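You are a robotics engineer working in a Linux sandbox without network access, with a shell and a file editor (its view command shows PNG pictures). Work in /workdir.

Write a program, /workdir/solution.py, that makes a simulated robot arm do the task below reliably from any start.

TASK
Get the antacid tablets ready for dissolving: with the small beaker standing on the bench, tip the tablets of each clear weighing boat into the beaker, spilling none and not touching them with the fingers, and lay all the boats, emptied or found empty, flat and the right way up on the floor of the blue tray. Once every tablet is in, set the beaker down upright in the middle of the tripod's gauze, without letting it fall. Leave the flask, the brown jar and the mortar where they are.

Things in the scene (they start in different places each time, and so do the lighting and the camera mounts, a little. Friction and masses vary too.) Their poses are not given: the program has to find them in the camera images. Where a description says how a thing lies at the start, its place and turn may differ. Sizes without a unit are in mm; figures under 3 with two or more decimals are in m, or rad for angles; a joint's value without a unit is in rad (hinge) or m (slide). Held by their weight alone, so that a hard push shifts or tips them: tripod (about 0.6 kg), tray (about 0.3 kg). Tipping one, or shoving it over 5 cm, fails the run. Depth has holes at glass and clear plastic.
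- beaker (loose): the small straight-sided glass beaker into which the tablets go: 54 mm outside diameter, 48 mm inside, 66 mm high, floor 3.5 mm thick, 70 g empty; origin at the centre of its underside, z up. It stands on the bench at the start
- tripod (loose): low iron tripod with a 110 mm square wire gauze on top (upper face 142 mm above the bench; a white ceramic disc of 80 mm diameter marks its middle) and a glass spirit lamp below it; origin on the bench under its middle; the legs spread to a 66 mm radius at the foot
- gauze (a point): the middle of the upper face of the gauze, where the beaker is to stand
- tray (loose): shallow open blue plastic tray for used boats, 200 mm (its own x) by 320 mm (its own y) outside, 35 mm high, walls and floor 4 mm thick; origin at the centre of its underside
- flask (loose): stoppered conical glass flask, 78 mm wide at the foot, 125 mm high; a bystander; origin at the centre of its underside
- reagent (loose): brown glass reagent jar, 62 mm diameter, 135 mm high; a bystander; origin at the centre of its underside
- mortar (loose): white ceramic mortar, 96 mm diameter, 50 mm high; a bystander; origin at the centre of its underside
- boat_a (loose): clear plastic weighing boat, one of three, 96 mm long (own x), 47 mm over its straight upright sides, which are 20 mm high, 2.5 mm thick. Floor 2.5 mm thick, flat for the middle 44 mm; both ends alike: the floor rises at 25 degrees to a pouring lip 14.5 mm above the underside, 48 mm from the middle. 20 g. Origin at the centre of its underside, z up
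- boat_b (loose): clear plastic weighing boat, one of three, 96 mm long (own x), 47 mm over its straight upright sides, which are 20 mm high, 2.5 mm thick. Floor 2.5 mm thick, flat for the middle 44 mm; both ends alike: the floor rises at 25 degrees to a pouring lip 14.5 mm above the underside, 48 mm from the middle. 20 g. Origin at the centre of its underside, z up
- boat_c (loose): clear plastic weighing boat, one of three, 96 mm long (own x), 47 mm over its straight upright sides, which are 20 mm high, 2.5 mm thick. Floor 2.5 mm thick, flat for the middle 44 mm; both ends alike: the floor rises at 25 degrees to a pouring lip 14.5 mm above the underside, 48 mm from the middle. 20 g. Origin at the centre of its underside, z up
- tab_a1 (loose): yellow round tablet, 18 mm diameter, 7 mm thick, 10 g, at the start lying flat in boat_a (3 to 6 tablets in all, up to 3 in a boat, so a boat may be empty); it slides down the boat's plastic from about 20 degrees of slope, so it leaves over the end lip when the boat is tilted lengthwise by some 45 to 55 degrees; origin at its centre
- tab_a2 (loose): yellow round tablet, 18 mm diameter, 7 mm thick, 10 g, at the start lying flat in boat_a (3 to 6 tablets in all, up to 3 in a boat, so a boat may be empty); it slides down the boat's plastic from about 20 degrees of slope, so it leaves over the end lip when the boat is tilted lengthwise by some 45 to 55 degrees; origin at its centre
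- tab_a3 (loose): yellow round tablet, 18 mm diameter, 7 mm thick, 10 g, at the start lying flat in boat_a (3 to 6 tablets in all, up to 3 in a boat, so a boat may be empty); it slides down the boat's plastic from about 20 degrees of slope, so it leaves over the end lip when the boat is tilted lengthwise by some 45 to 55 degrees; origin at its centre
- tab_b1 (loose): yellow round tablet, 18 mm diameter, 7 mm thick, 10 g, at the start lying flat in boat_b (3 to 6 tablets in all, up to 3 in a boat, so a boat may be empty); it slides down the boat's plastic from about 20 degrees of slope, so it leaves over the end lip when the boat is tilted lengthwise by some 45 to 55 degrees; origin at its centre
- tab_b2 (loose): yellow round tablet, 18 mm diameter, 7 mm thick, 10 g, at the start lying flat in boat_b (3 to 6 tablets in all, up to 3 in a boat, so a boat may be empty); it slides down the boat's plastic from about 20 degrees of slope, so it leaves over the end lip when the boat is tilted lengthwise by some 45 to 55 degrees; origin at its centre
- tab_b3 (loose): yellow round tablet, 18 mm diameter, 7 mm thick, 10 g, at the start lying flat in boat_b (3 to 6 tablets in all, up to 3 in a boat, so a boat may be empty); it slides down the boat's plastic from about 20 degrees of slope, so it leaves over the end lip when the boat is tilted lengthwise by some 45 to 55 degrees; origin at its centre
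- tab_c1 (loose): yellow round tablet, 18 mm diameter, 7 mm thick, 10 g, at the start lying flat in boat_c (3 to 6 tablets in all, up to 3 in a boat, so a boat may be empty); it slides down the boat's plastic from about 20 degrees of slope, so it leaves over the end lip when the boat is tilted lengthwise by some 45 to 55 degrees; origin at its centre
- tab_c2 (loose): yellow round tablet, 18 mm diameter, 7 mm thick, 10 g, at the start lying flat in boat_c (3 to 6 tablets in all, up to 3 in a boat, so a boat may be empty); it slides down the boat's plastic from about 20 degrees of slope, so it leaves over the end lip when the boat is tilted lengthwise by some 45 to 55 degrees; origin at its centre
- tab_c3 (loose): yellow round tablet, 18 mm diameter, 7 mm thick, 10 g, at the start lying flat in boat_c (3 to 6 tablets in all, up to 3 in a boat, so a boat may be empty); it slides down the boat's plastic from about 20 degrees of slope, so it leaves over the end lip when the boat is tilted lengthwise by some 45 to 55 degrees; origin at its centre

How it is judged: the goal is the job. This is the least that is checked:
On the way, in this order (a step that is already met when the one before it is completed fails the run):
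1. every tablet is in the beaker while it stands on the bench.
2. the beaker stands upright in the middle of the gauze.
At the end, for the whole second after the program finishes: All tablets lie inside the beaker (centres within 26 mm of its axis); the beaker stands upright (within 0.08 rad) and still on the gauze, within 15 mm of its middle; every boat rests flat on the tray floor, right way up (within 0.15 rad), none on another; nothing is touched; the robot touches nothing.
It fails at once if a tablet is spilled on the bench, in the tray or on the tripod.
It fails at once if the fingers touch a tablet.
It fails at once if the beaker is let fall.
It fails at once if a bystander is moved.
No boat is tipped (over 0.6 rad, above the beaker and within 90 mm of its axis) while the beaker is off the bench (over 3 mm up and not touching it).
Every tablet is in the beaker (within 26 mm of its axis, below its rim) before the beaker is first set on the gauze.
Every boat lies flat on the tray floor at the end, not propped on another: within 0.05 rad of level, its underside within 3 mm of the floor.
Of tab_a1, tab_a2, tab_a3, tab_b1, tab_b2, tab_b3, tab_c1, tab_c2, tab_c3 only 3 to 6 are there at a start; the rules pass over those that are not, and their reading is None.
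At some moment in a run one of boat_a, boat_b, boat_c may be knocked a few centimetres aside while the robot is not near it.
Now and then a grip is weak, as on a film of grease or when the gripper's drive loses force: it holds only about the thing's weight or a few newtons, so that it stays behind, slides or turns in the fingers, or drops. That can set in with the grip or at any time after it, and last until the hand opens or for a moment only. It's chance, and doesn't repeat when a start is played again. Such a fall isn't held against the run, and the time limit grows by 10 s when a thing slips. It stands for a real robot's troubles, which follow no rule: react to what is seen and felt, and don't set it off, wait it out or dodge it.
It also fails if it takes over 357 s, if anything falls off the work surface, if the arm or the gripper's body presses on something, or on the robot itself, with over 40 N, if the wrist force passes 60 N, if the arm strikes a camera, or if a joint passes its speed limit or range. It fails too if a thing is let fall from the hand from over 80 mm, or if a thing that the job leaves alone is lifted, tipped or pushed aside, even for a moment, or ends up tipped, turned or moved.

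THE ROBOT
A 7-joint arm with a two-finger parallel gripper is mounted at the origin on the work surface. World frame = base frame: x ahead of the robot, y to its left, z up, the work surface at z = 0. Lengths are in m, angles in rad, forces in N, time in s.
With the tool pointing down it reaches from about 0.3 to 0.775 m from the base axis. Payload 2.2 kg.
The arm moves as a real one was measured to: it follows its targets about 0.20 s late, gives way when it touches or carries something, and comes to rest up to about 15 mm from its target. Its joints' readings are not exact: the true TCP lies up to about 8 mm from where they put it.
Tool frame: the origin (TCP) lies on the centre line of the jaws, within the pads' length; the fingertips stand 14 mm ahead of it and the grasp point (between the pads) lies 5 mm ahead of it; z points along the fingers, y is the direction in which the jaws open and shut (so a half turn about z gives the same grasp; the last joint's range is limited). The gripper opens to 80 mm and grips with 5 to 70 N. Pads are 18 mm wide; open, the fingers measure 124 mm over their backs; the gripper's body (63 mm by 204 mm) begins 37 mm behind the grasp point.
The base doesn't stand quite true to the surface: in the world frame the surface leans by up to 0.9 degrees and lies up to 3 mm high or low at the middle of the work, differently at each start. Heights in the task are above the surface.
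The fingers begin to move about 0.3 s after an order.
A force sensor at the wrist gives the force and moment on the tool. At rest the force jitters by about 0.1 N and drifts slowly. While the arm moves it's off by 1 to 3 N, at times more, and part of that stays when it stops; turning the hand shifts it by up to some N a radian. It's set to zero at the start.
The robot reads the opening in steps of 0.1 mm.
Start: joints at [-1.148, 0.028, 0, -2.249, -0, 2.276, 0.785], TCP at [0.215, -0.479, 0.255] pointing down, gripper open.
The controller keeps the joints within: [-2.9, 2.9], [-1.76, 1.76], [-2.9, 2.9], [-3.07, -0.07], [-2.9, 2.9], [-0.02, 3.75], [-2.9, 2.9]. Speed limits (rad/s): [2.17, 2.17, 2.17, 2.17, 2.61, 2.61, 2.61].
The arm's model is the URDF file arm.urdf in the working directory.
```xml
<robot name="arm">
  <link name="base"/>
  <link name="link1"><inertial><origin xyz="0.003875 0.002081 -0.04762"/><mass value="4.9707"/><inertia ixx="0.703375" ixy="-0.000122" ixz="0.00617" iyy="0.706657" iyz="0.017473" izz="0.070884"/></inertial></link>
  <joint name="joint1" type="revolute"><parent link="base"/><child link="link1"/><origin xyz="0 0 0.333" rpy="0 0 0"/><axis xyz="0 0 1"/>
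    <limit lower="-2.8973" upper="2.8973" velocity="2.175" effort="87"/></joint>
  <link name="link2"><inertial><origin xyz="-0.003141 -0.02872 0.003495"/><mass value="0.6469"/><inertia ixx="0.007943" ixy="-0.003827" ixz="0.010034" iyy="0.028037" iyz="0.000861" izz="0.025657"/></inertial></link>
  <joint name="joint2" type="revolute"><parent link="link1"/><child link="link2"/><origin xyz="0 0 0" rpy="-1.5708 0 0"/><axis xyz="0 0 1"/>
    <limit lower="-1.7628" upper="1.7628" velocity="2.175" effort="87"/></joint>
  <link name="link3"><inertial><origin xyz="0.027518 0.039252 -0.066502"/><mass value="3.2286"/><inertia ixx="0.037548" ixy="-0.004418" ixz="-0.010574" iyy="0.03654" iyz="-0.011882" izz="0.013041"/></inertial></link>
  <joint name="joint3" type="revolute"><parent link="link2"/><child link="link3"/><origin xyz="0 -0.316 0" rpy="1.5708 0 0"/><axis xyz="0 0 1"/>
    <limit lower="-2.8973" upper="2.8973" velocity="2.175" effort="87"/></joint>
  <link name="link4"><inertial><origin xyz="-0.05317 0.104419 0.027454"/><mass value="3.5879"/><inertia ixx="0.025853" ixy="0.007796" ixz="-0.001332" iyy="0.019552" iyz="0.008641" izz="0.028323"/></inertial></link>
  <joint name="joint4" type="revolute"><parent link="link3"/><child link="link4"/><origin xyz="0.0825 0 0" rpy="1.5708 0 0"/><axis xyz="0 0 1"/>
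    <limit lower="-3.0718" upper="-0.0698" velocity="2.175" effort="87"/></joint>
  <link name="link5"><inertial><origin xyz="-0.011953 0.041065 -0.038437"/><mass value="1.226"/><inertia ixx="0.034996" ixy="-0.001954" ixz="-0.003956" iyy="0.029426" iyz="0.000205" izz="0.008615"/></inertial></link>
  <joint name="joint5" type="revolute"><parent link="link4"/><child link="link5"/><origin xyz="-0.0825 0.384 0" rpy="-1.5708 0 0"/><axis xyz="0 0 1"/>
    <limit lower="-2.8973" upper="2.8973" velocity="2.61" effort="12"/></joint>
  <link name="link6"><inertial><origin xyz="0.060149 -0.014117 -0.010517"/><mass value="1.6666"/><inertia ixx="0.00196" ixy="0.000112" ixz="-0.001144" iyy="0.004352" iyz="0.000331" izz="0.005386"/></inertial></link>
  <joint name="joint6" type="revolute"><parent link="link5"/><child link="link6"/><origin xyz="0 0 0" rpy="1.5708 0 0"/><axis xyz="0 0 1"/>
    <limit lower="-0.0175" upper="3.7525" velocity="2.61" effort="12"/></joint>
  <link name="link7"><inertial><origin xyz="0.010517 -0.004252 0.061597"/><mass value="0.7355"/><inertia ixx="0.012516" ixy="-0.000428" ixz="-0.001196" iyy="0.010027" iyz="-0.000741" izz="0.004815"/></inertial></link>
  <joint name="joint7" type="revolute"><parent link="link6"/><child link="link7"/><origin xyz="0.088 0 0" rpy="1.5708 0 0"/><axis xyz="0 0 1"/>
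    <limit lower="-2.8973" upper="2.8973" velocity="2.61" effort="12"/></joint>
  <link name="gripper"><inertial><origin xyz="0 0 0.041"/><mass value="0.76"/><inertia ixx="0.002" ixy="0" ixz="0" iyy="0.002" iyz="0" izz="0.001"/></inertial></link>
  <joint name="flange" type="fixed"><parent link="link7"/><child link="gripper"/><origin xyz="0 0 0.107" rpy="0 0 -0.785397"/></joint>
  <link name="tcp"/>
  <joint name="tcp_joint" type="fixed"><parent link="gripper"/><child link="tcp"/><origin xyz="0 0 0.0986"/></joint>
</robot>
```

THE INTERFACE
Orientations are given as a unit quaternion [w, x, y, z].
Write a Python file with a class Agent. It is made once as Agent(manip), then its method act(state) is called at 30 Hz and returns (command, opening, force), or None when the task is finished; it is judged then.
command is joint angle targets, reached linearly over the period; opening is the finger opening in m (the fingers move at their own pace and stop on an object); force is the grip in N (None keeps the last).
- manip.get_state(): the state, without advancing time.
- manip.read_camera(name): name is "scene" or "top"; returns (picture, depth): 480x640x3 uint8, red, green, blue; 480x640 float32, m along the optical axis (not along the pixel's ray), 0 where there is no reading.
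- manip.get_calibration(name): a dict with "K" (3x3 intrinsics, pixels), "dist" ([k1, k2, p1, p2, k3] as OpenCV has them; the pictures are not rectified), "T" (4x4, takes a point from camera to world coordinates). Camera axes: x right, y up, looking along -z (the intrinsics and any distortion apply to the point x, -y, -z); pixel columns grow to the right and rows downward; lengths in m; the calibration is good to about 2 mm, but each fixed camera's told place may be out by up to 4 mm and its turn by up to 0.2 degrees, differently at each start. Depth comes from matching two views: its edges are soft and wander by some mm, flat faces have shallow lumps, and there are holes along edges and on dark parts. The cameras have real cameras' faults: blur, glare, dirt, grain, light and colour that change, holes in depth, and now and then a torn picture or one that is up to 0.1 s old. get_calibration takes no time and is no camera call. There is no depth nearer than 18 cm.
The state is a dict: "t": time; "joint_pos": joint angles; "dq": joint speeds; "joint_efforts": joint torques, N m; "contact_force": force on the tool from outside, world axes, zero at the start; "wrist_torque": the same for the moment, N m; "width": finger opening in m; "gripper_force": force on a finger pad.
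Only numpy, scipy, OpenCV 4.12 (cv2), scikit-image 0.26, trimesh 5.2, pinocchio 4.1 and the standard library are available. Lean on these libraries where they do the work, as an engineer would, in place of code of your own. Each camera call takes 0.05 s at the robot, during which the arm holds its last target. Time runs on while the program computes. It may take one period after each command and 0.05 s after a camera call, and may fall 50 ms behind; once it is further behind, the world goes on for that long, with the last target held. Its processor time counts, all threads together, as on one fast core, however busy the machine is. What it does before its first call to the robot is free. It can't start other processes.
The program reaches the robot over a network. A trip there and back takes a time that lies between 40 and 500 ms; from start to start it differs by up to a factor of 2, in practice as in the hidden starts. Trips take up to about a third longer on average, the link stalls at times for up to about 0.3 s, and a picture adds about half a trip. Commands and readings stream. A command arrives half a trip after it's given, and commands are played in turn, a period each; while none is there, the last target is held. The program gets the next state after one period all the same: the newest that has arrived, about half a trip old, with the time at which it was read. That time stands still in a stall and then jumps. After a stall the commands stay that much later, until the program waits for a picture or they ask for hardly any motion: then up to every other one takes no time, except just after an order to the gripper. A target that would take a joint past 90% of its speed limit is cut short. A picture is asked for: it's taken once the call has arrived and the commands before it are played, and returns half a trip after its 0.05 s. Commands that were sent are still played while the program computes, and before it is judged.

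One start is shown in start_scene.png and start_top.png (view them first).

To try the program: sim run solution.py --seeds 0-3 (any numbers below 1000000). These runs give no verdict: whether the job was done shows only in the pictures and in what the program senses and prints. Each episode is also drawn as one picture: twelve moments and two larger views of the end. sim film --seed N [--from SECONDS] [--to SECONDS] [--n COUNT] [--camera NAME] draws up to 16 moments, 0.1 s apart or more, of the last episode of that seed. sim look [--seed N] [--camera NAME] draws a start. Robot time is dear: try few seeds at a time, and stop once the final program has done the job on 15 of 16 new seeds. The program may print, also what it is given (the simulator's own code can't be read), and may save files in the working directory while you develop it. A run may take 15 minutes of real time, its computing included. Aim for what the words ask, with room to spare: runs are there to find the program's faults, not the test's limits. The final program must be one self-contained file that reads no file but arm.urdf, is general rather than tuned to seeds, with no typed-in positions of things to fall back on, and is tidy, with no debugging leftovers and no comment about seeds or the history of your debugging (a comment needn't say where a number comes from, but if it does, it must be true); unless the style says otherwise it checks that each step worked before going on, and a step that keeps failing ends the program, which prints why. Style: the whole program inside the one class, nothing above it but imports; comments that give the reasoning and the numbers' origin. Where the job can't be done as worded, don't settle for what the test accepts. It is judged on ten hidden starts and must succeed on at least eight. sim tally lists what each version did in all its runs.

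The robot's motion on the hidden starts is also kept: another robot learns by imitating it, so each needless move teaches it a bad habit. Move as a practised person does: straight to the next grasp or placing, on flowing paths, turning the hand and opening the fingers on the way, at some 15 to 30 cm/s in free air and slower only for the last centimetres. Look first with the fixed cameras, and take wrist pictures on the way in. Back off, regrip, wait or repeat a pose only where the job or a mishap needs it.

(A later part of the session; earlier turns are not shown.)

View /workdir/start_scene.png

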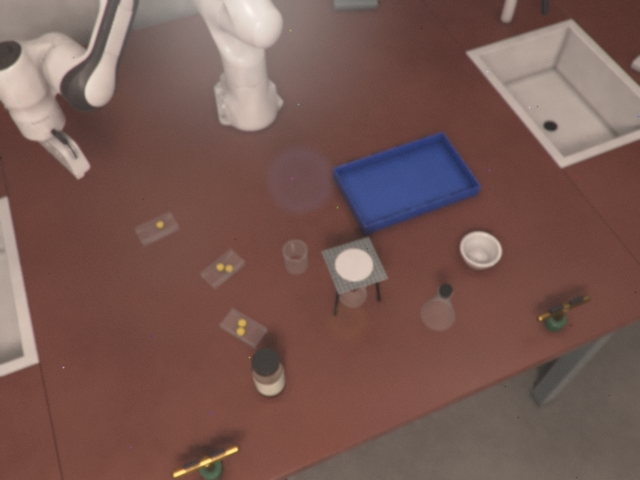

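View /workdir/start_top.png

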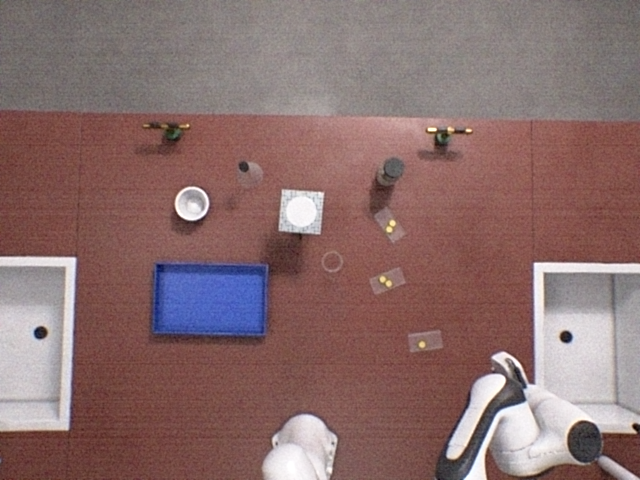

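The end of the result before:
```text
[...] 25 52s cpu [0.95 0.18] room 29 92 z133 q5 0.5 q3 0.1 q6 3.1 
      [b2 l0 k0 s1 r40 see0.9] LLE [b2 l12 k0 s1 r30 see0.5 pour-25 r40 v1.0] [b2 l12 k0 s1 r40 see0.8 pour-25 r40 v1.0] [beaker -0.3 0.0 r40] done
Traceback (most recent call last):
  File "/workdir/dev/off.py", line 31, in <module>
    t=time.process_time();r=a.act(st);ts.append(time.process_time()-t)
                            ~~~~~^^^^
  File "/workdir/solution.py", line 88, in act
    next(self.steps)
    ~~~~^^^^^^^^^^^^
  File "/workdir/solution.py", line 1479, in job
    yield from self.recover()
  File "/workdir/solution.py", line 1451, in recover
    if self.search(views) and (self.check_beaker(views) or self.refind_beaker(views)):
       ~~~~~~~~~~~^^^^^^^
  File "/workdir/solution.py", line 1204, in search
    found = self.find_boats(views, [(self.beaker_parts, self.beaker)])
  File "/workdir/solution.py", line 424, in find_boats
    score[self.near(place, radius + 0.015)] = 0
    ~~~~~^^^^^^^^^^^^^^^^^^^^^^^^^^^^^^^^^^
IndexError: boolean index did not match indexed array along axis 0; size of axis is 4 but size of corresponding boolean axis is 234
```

```bash
cd /workdir; sed -i 's/^    def stray_tablet(s,v): return False/&\n    def search(s,v): return True/' dev/off.py; OMP_NUM_THREADS=1 python3 dev/off.py $(seq 26 41); awk 'NF==0' solution.py | wc -l; wc -c solution.py
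python3 - <<'E'
import sys;sys.path.insert(0,'dev');from ed import *
edit("            pickle.dump(","            fn='data/run_%d.pkl'%(time.time()*1000);print('FILE',fn)\n            pickle.dump(","open('data/run_%d.pkl'%(time.time()*1000),'wb')","open(fn,'wb')",fn='dev/wrap.py')
E
cat > dev/run.sh <<'E'
#!/bin/bash
cd /workdir; cat solution.py dev/wrap.py > dev/logged.py; [ -n "$EXTRA" ] && cat $EXTRA >> dev/logged.py
sim run dev/logged.py --seeds $1 > dev/last.txt; awk '/^seed [0-9]+: /{s=$2+0} /FILE/{system("mv "$2" data/r"s".pkl")}' dev/last.txt; grep -v FILE dev/last.txt; cat dev/last.txt >> dev/all.txt
E
time dev/run.sh 0-2
```

```text
Giving up: steps keep failing
26 41s cpu [1.22] room 12 77 z134 q5 0.7 q3 0.1 q6 2.9 
      [b2 l12 k0 s1 r40 see0.9 pour-70 r40 v1.0] LLL [b2 l12 k0 s1 r13 see0.5 pour29 r40 v1.0] [b33 l42 k0 s1 r15 see1.0] the arm can't follow the path [b33 l42 k0 s1 r15 see1.0] the arm can't follow the path [b33 l42 k0 s1 r15 see1.0] the arm can't follow the path [b33 l42 k0 s1 r15 see1.0] the arm can't follow the path [b33 l42 k0 s1 r15 see1.0] the arm can't follow the path [b33 l42 k0 s1 r15 see1.0] the arm can't follow the path [b33 l42 k0 s1 r15 see1.0] the arm can't follow the path [b33 l42 k0 s1 r15 see1.0] the arm can't follow the path [b33 l42 k0 s1 r15 see1.0] the arm can't follow the path [b33 l42 k0 s1 r15 see1.0] the arm can't follow the path [b33 l42 k0 s1 r15 see1.0] the arm can't follow the path [b33 l42 k0 s1 r15 see1.0] the arm can't follow the path [b33 l42 k0 s1 r15 see1.0] the arm can't follow the path [b33 l42 k0 s1 r15 see1.0] the arm can't follow the path
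27 62s cpu [1.09 0.24] room 20 57 z200 q5 1.4 q3 0.2 q6 3.1 
      [b22 l12 k0 s1 r40 see1.0 pour-30 r18 v1.0] LLL [b22 l12 k0 s1 r18 see1.0 pour-30 r18 v1.0] [b22 l12 k0 s1 r40 see0.9 pour-30 r18 v1.0] [beaker 2.6 0.4 r25] done
28 57s cpu [1.29 0.25] room 23 72 z200 q5 1.2 q3 0.2 q6 3.1 
      [b12 l12 k0 s1 r29 see0.7 pour-48 r20 v1.0] LLL [b12 l12 k0 s1 r40 see0.7 pour-48 r20 v1.0] [b12 l12 k0 s1 r40 see0.5 pour-48 r20 v1.0] [beaker -0.5 0.0 r24] done
29 58s cpu [1.15 0.18 0.18] room 26 55 z155 q5 0.9 q3 0.1 q6 3.1 
      [b2 l12 k0 s1 r27 see0.8 pour1 r40 v1.0] LLL [b32 l12 k0 s1 r13 see0.9 pour41 r40 v1.0] [b2 l12 k0 s-1 r40 see0.6 pour141 r31 v1.0] [beaker -0.5 0.0 r20] done
30 54s cpu [1.52] room 29 86 z134 q5 0.8 q3 0.1 q6 3.0 
      [b2 l12 k0 s1 r40 see0.6 pour44 r40 v1.0] ELL [b2 l12 k0 s1 r19 see0.5 pour44 r40 v1.0] [b2 l0 k0 s1 r40 see0.5] [beaker -0.3 0.0 r40] done
Giving up: the hand can't get at a boat without striking something
31 34s cpu [1.35] room 19 64 z200 q5 1.3 q3 0.4 q6 3.3 
      [b12 l12 k0 s1 r29 see0.7 pour-81 r26 v1.0] LLL [b2 l12 k0 s1 r40 see0.8 pour-81 r16 v1.0]
32 54s cpu [0.83 0.19] room 29 146 z134 q5 0.6 q3 0.1 q6 3.0 
      [b2 l0 k0 s1 r40 see1.0] LEL [b2 l12 k0 s1 r27 see0.6 pour26 r40 v1.0] [b2 l12 k0 s1 r40 see0.7 pour26 r40 v1.0] [beaker 2.9 0.0 r40] done
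33 62s cpu [1.6] room 27 68 z140 q5 0.7 q3 0.1 q6 3.1 
      [b2 l12 k0 s1 r40 see0.5 pour-41 r28 v1.0] LLL [b2 l12 k0 s1 r38 see0.8 pour-41 r28 v1.0] [b2 l12 k0 s1 r40 see0.7 pour-41 r28 v1.0] [beaker -0.3 0.0 r40] done
34 57s cpu [1.11 0.17 0.22] room 29 103 z133 q5 0.7 q3 0.2 q6 3.2 
      [b2 l12 k0 s1 r36 see0.6 pour-45 r40 v1.0] LLL [b2 l12 k0 s1 r29 see0.7 pour-45 r40 v1.0] [b2 l12 k0 s1 r40 see0.6 pour-45 r40 v1.0] [beaker -0.3 0.0 r24] done
35 56s cpu [1.66 0.35] room 20 82 z147 q5 1.4 q3 1.1 q6 3.3 
      [b2 l20 k0 s1 r40 see0.8 pour-50 r19 v1.0] ELL [b22 l12 k0 s1 r40 see0.9 pour-50 r20 v1.0] [b2 l0 k0 s1 r40 see0.6] [beaker -0.3 -0.2 r21] done
36 57s cpu [0.83 0.22] room 29 69 z133 q5 1.2 q3 0.3 q6 3.3 
      [b2 l12 k0 s1 r40 see1.0 pour5 r40 v1.0] LLL [b2 l12 k0 s1 r40 see0.8 pour-34 r40 v1.0] [b2 l12 k0 s1 r40 see0.6 pour-54 r40 v1.0] [beaker -0.3 0.0 r40] done
37 60s cpu [0.78 0.2 ] room 20 29 z200 q5 0.7 q3 0.3 q6 3.1 
      [b2 l12 k0 s1 r40 see1.0 pour-29 r32 v1.0] LLL [b2 l12 k0 s1 r28 see0.9 pour-49 r36 v1.0] [b2 l12 k0 s1 r27 see0.5 pour-29 r32 v1.0] [beaker -0.3 0.0 r37] done
38 61s cpu [1.16 0.4  0.32] room 23 81 z147 q5 0.7 q3 0.3 q6 3.1 
      [b22 l12 k0 s1 r30 see1.0 pour-25 r21 v1.0] LLL [b22 l12 k0 s1 r32 see0.9 pour-25 r21 v1.0] [b22 l12 k0 s1 r40 see0.6 pour-25 r21 v1.0] [beaker -0.3 -0.2 r29] done
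39 56s cpu [0.81 0.5  0.26] room 19 67 z133 q5 0.8 q3 0.2 q6 3.1 
      [b2 l12 k0 s1 r40 see0.7 pour-8 r16 v1.0] LLL [b2 l12 k0 s1 r29 see0.6 pour-8 r16 v1.0] [b2 l12 k0 s1 r40 see0.5 pour-8 r16 v1.0] [beaker -0.3 0.0 r29] done
40 58s cpu [1.37] room 20 49 z200 q5 0.8 q3 0.1 q6 3.0 
      [b2 l12 k0 s-1 r31 see0.5 pour133 r40 v1.0] LLL [b2 l12 k0 s1 r40 see0.6 pour53 r40 v1.0] [b2 l12 k0 s1 r24 see0.6 pour53 r40 v1.0] [beaker -0.3 0.0 r40] done
41 63s cpu [0.74 0.53] room 15 42 z133 q5 0.7 q3 0.1 q6 3.1 
      [b2 l12 k0 s1 r40 see0.6 pour-44 r34 v1.0] LLL [b2 l12 k0 s-1 r40 see0.8 pour135 r34 v1.0] [b24 l42 k-22 s1 r14 see0.6] pulled a boat clear [b2 l12 k0 s1 r22 see0.8 pour-4 r32 v1.0] [beaker -0.5 0.0 r22] done
153
79019 solution.py
seed 0: ran (55.78 s, 1.07 s of it while the program computed)
  peaks (forces smoothed over 0.04 s; joint_speed as a share of its limit): {'wrist_N': 8.45, 'joint_speed': 0.51}
  printed:
      0.0 s  2 of the 3 boats hold tablets
       plan b12 l12 k0 s1 [ 0.445 -0.444  0.015  0.997 -0.209] r40 pour53
       4.2 check 0.812 [-0.1 -0.3]
       5.8 touch -5.213
       10.5 hold 0.794 [-0.6  6.9  3.1]
       10.5 offset [-5.2  3.9 -5.2]
       10.5 beaker 0.77 [0.3 0. ]
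       17.2 set 1.0 [ 0.8 -0.9 -0.1  0.3 -2.3]
     17.8 s  laid a boat in the tray
       plan b12 l12 k0 s1 [ 0.521 -0.214  0.015  1.403 -0.209] r29 pour53
       21.5 check 0.825 [1. 4.]
       21.5 check 0.73 [-0.3  1.1]
       26.5 hold 0.796 [-2.5  1.5  2.4]
       26.5 offset [-6.4  4.1 -5.2]
       26.5 beaker 0.763 [0.4 0.2]
       33.7 set 1.0 [ 0.7 -0.8  0.3  0.2 -3.2]
     34.3 s  laid a boat in the tray
       plan b2 l0 k0 s-1 [ 0.649 -0.295  0.015  2.949  0.   ] r40 
       38.0 check 0.723 [-0.1 -0.3]
       38.0 check 0.789 [2.6 3.2]
       44.5 set 1.0 [ 1.1  0.2 -3.2 -1.6  0.2]
     45.1 s  laid a boat in the tray
       plan beaker [0.441 0.088 0.048 2.88  0.   ] r23 
       46.8 check 0.778 [-40.9   6.5]
       46.8 beaker 0.819 [-0.4  1.5]
       46.8 stray 14.695
       52.0 set 1.0 [ 0.3 -0.9  0.7 -1.2  3. ]
       53.6 beaker 0.735 [1.8 4.4]
       53.6 check 0.783 [-0.4  0.4]
       53.6 check 0.668 [ 0.4 -2.9]
     53.6 s  set the beaker on the gauze
     53.6 s  done
seed 1: ran (73.75 s, 1.57 s of it while the program computed)
  peaks (forces smoothed over 0.04 s; joint_speed as a share of its limit): {'wrist_N': 13.26, 'joint_speed': 0.5}
  printed:
      0.0 s  3 of the 3 boats hold tablets
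       plan b22 l12 k0 s1 [ 0.335 -0.341  0.015  0.874 -0.209] r40 pour43
       4.6 check 0.797 [0.7 0.3]
       6.9 touch -2.657
       11.1 hold 0.791 [-1.   6.4  0.2]
       11.1 offset [-4.1  4.4 -2.7]
       11.1 beaker 0.792 [-0.   0.1]
       18.8 set 1.0 [ 1.2 -1.7 -2.6 -0.4 -1.6]
     19.4 s  laid a boat in the tray
       plan b12 l20 k0 s1 [ 0.453 -0.096  0.015  2.294 -0.349] r22 pour43
       22.4 check 0.774 [ 1.2 -0.6]
       22.4 check 0.825 [6.6 1.7]
       27.8 hold 0.791 [7.1 1.9 0.3]
       27.8 offset [-0.3  9.4 -2.7]
       27.8 beaker 0.777 [0.1 1.1]
       35.5 set 1.0 [ 1.  -1.5 -1.2  0.5 -1. ]
     36.0 s  laid a boat in the tray
       plan b12 l20 k0 s1 [ 0.469 -0.345  0.015  1.805 -0.349] r40 pour43
       39.6 check 0.784 [-3.2 -2.3]
       39.6 check 0.693 [0.4 1.1]
       39.6 check 0.761 [-22.2  25.6]
     42.3 s  the grip has gone weak
       43.3 set 1.0 [ 0.4 -1.3  1.8  2.5  2.7]
       45.6 beaker 0.776 [0.9 1.5]
       45.6 stray 13.653
       plan b12 l20 k0 s1 [ 0.473 -0.344  0.015  1.81  -0.349] r40 pour43
       48.0 check 0.708 [0.6 0.7]
       52.8 hold 0.814 [-0.2  0.3  0.7]
       52.8 offset [-0.4  9.5 -2.7]
       52.8 beaker 0.755 [1.  1.6]
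       60.6 set 0.0 [ 0.6 -1.3 -6.2 -1.4 -2.1]
     61.2 s  laid a boat in the tray
       plan beaker [ 0.583 -0.124  0.048  1.833  0.   ] r23 
       64.3 check 0.796 [-2.7 -2.4]
       64.3 beaker 0.809 [1.5 1.8]
       64.3 stray 14.327
       69.7 set 1.0 [-0.1 -0.3 -0.7 -0.8  0.6]
       71.4 beaker 0.744 [-3.4  0.4]
     71.4 s  set the beaker on the gauze
     71.4 s  done
seed 2: ran (69.28 s, 1.02 s of it while the program computed)
  peaks (forces smoothed over 0.04 s; joint_speed as a share of its limit): {'wrist_N': 10.38, 'joint_speed': 0.51}
  printed:
      0.0 s  3 of the 3 boats hold tablets
       plan b22 l12 k0 s1 [ 0.296 -0.368  0.015  1.343 -0.209] r40 pour27
       4.5 check 0.808 [-0.2  1.2]
       6.2 touch -0.974
       10.0 hold 0.829 [-4.3  5.7 -1.2]
       10.0 offset [-2.5  4.8 -1. ]
       10.0 beaker 0.748 [-0.3 -0.2]
       16.7 set 1.0 [ 0.4  0.5 -1.9 -0.2  0.6]
     17.2 s  laid a boat in the tray
       plan b22 l12 k0 s1 [ 0.462 -0.341  0.015  0.084 -0.209] r40 pour27
       20.7 check 0.775 [0.2 0.5]
       20.7 check 0.81 [-3.3 -0.5]
       25.3 hold 0.779 [ 0.5 -1.9  0.8]
       25.3 offset [-2.1  3.7 -1. ]
       25.3 beaker 0.751 [-0.6 -0.2]
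       32.6 set 1.0 [-0.  -1.  -1.2  0.6 -3.2]
     33.1 s  laid a boat in the tray
       plan b33 l15 k-22 s1 [ 0.574 -0.209  0.015  2.054 -0.262] r16 
       36.7 check 0.777 [7.6 1.7]
     40.1 s  pulled a boat clear
       plan b22 l12 k0 s1 [ 0.592 -0.243  0.015  2.054 -0.209] r40 pour27
       42.0 check 0.784 [-3.1 -1.4]
     42.0 s  the boat has moved
       plan b32 l12 k0 s1 [ 0.604 -0.244  0.015  2.516 -0.209] r19 pour27
       43.1 check 0.74 [ 0.3 -0.3]
       49.5 hold 0.757 [ 9.1  6.  -1.1]
       49.5 offset [ 2.6 10.1 -1. ]
       49.5 beaker 0.702 [-1.1 -0.3]
       57.0 set 1.0 [-0.4 -1.2 -2.5 -0.6 -3.5]
     57.6 s  laid a boat in the tray
       plan beaker [ 0.462 -0.117  0.048  2.88   0.209] r28 
       60.4 check 0.808 [-32.4  31.8]
       60.4 beaker 0.689 [2.2 1.3]
       60.4 stray 13.482
       65.6 set 1.0 [ 1.2  0.8 -0.1 -0.4  6.5]
       67.2 beaker 0.76 [ 0.6 -2.8]
     67.2 s  set the beaker on the gauze
     67.2 s  done
seed 0 drawn, picture: /workdir/pics/film_48_0.png
seed 1 drawn, picture: /workdir/pics/film_48_1.png
seed 2 drawn, picture: /workdir/pics/film_48_2.png
3 run

real	2m43.440s
user	0m0.052s
sys	0m0.039s
```

View /workdir/pics/film_48_1.png

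View /workdir/pics/film_48_2.png

View /workdir/pics/film_48_0.png

```bash
cd /workdir; python3 dev/v.py 1 36 72
```

View /workdir/pics/a.png

View /workdir/pics/b.png

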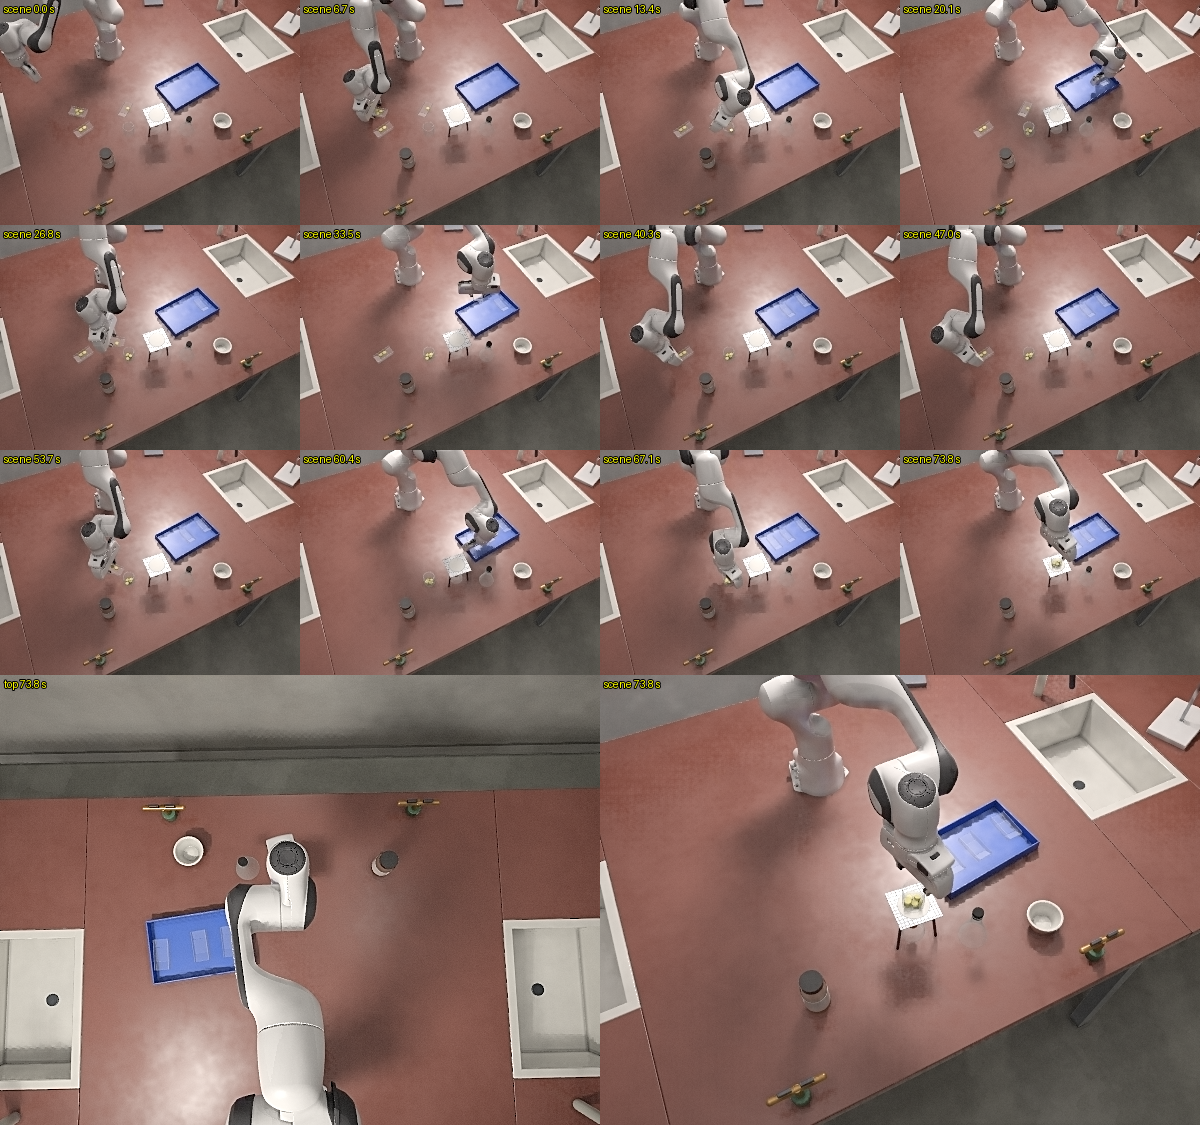

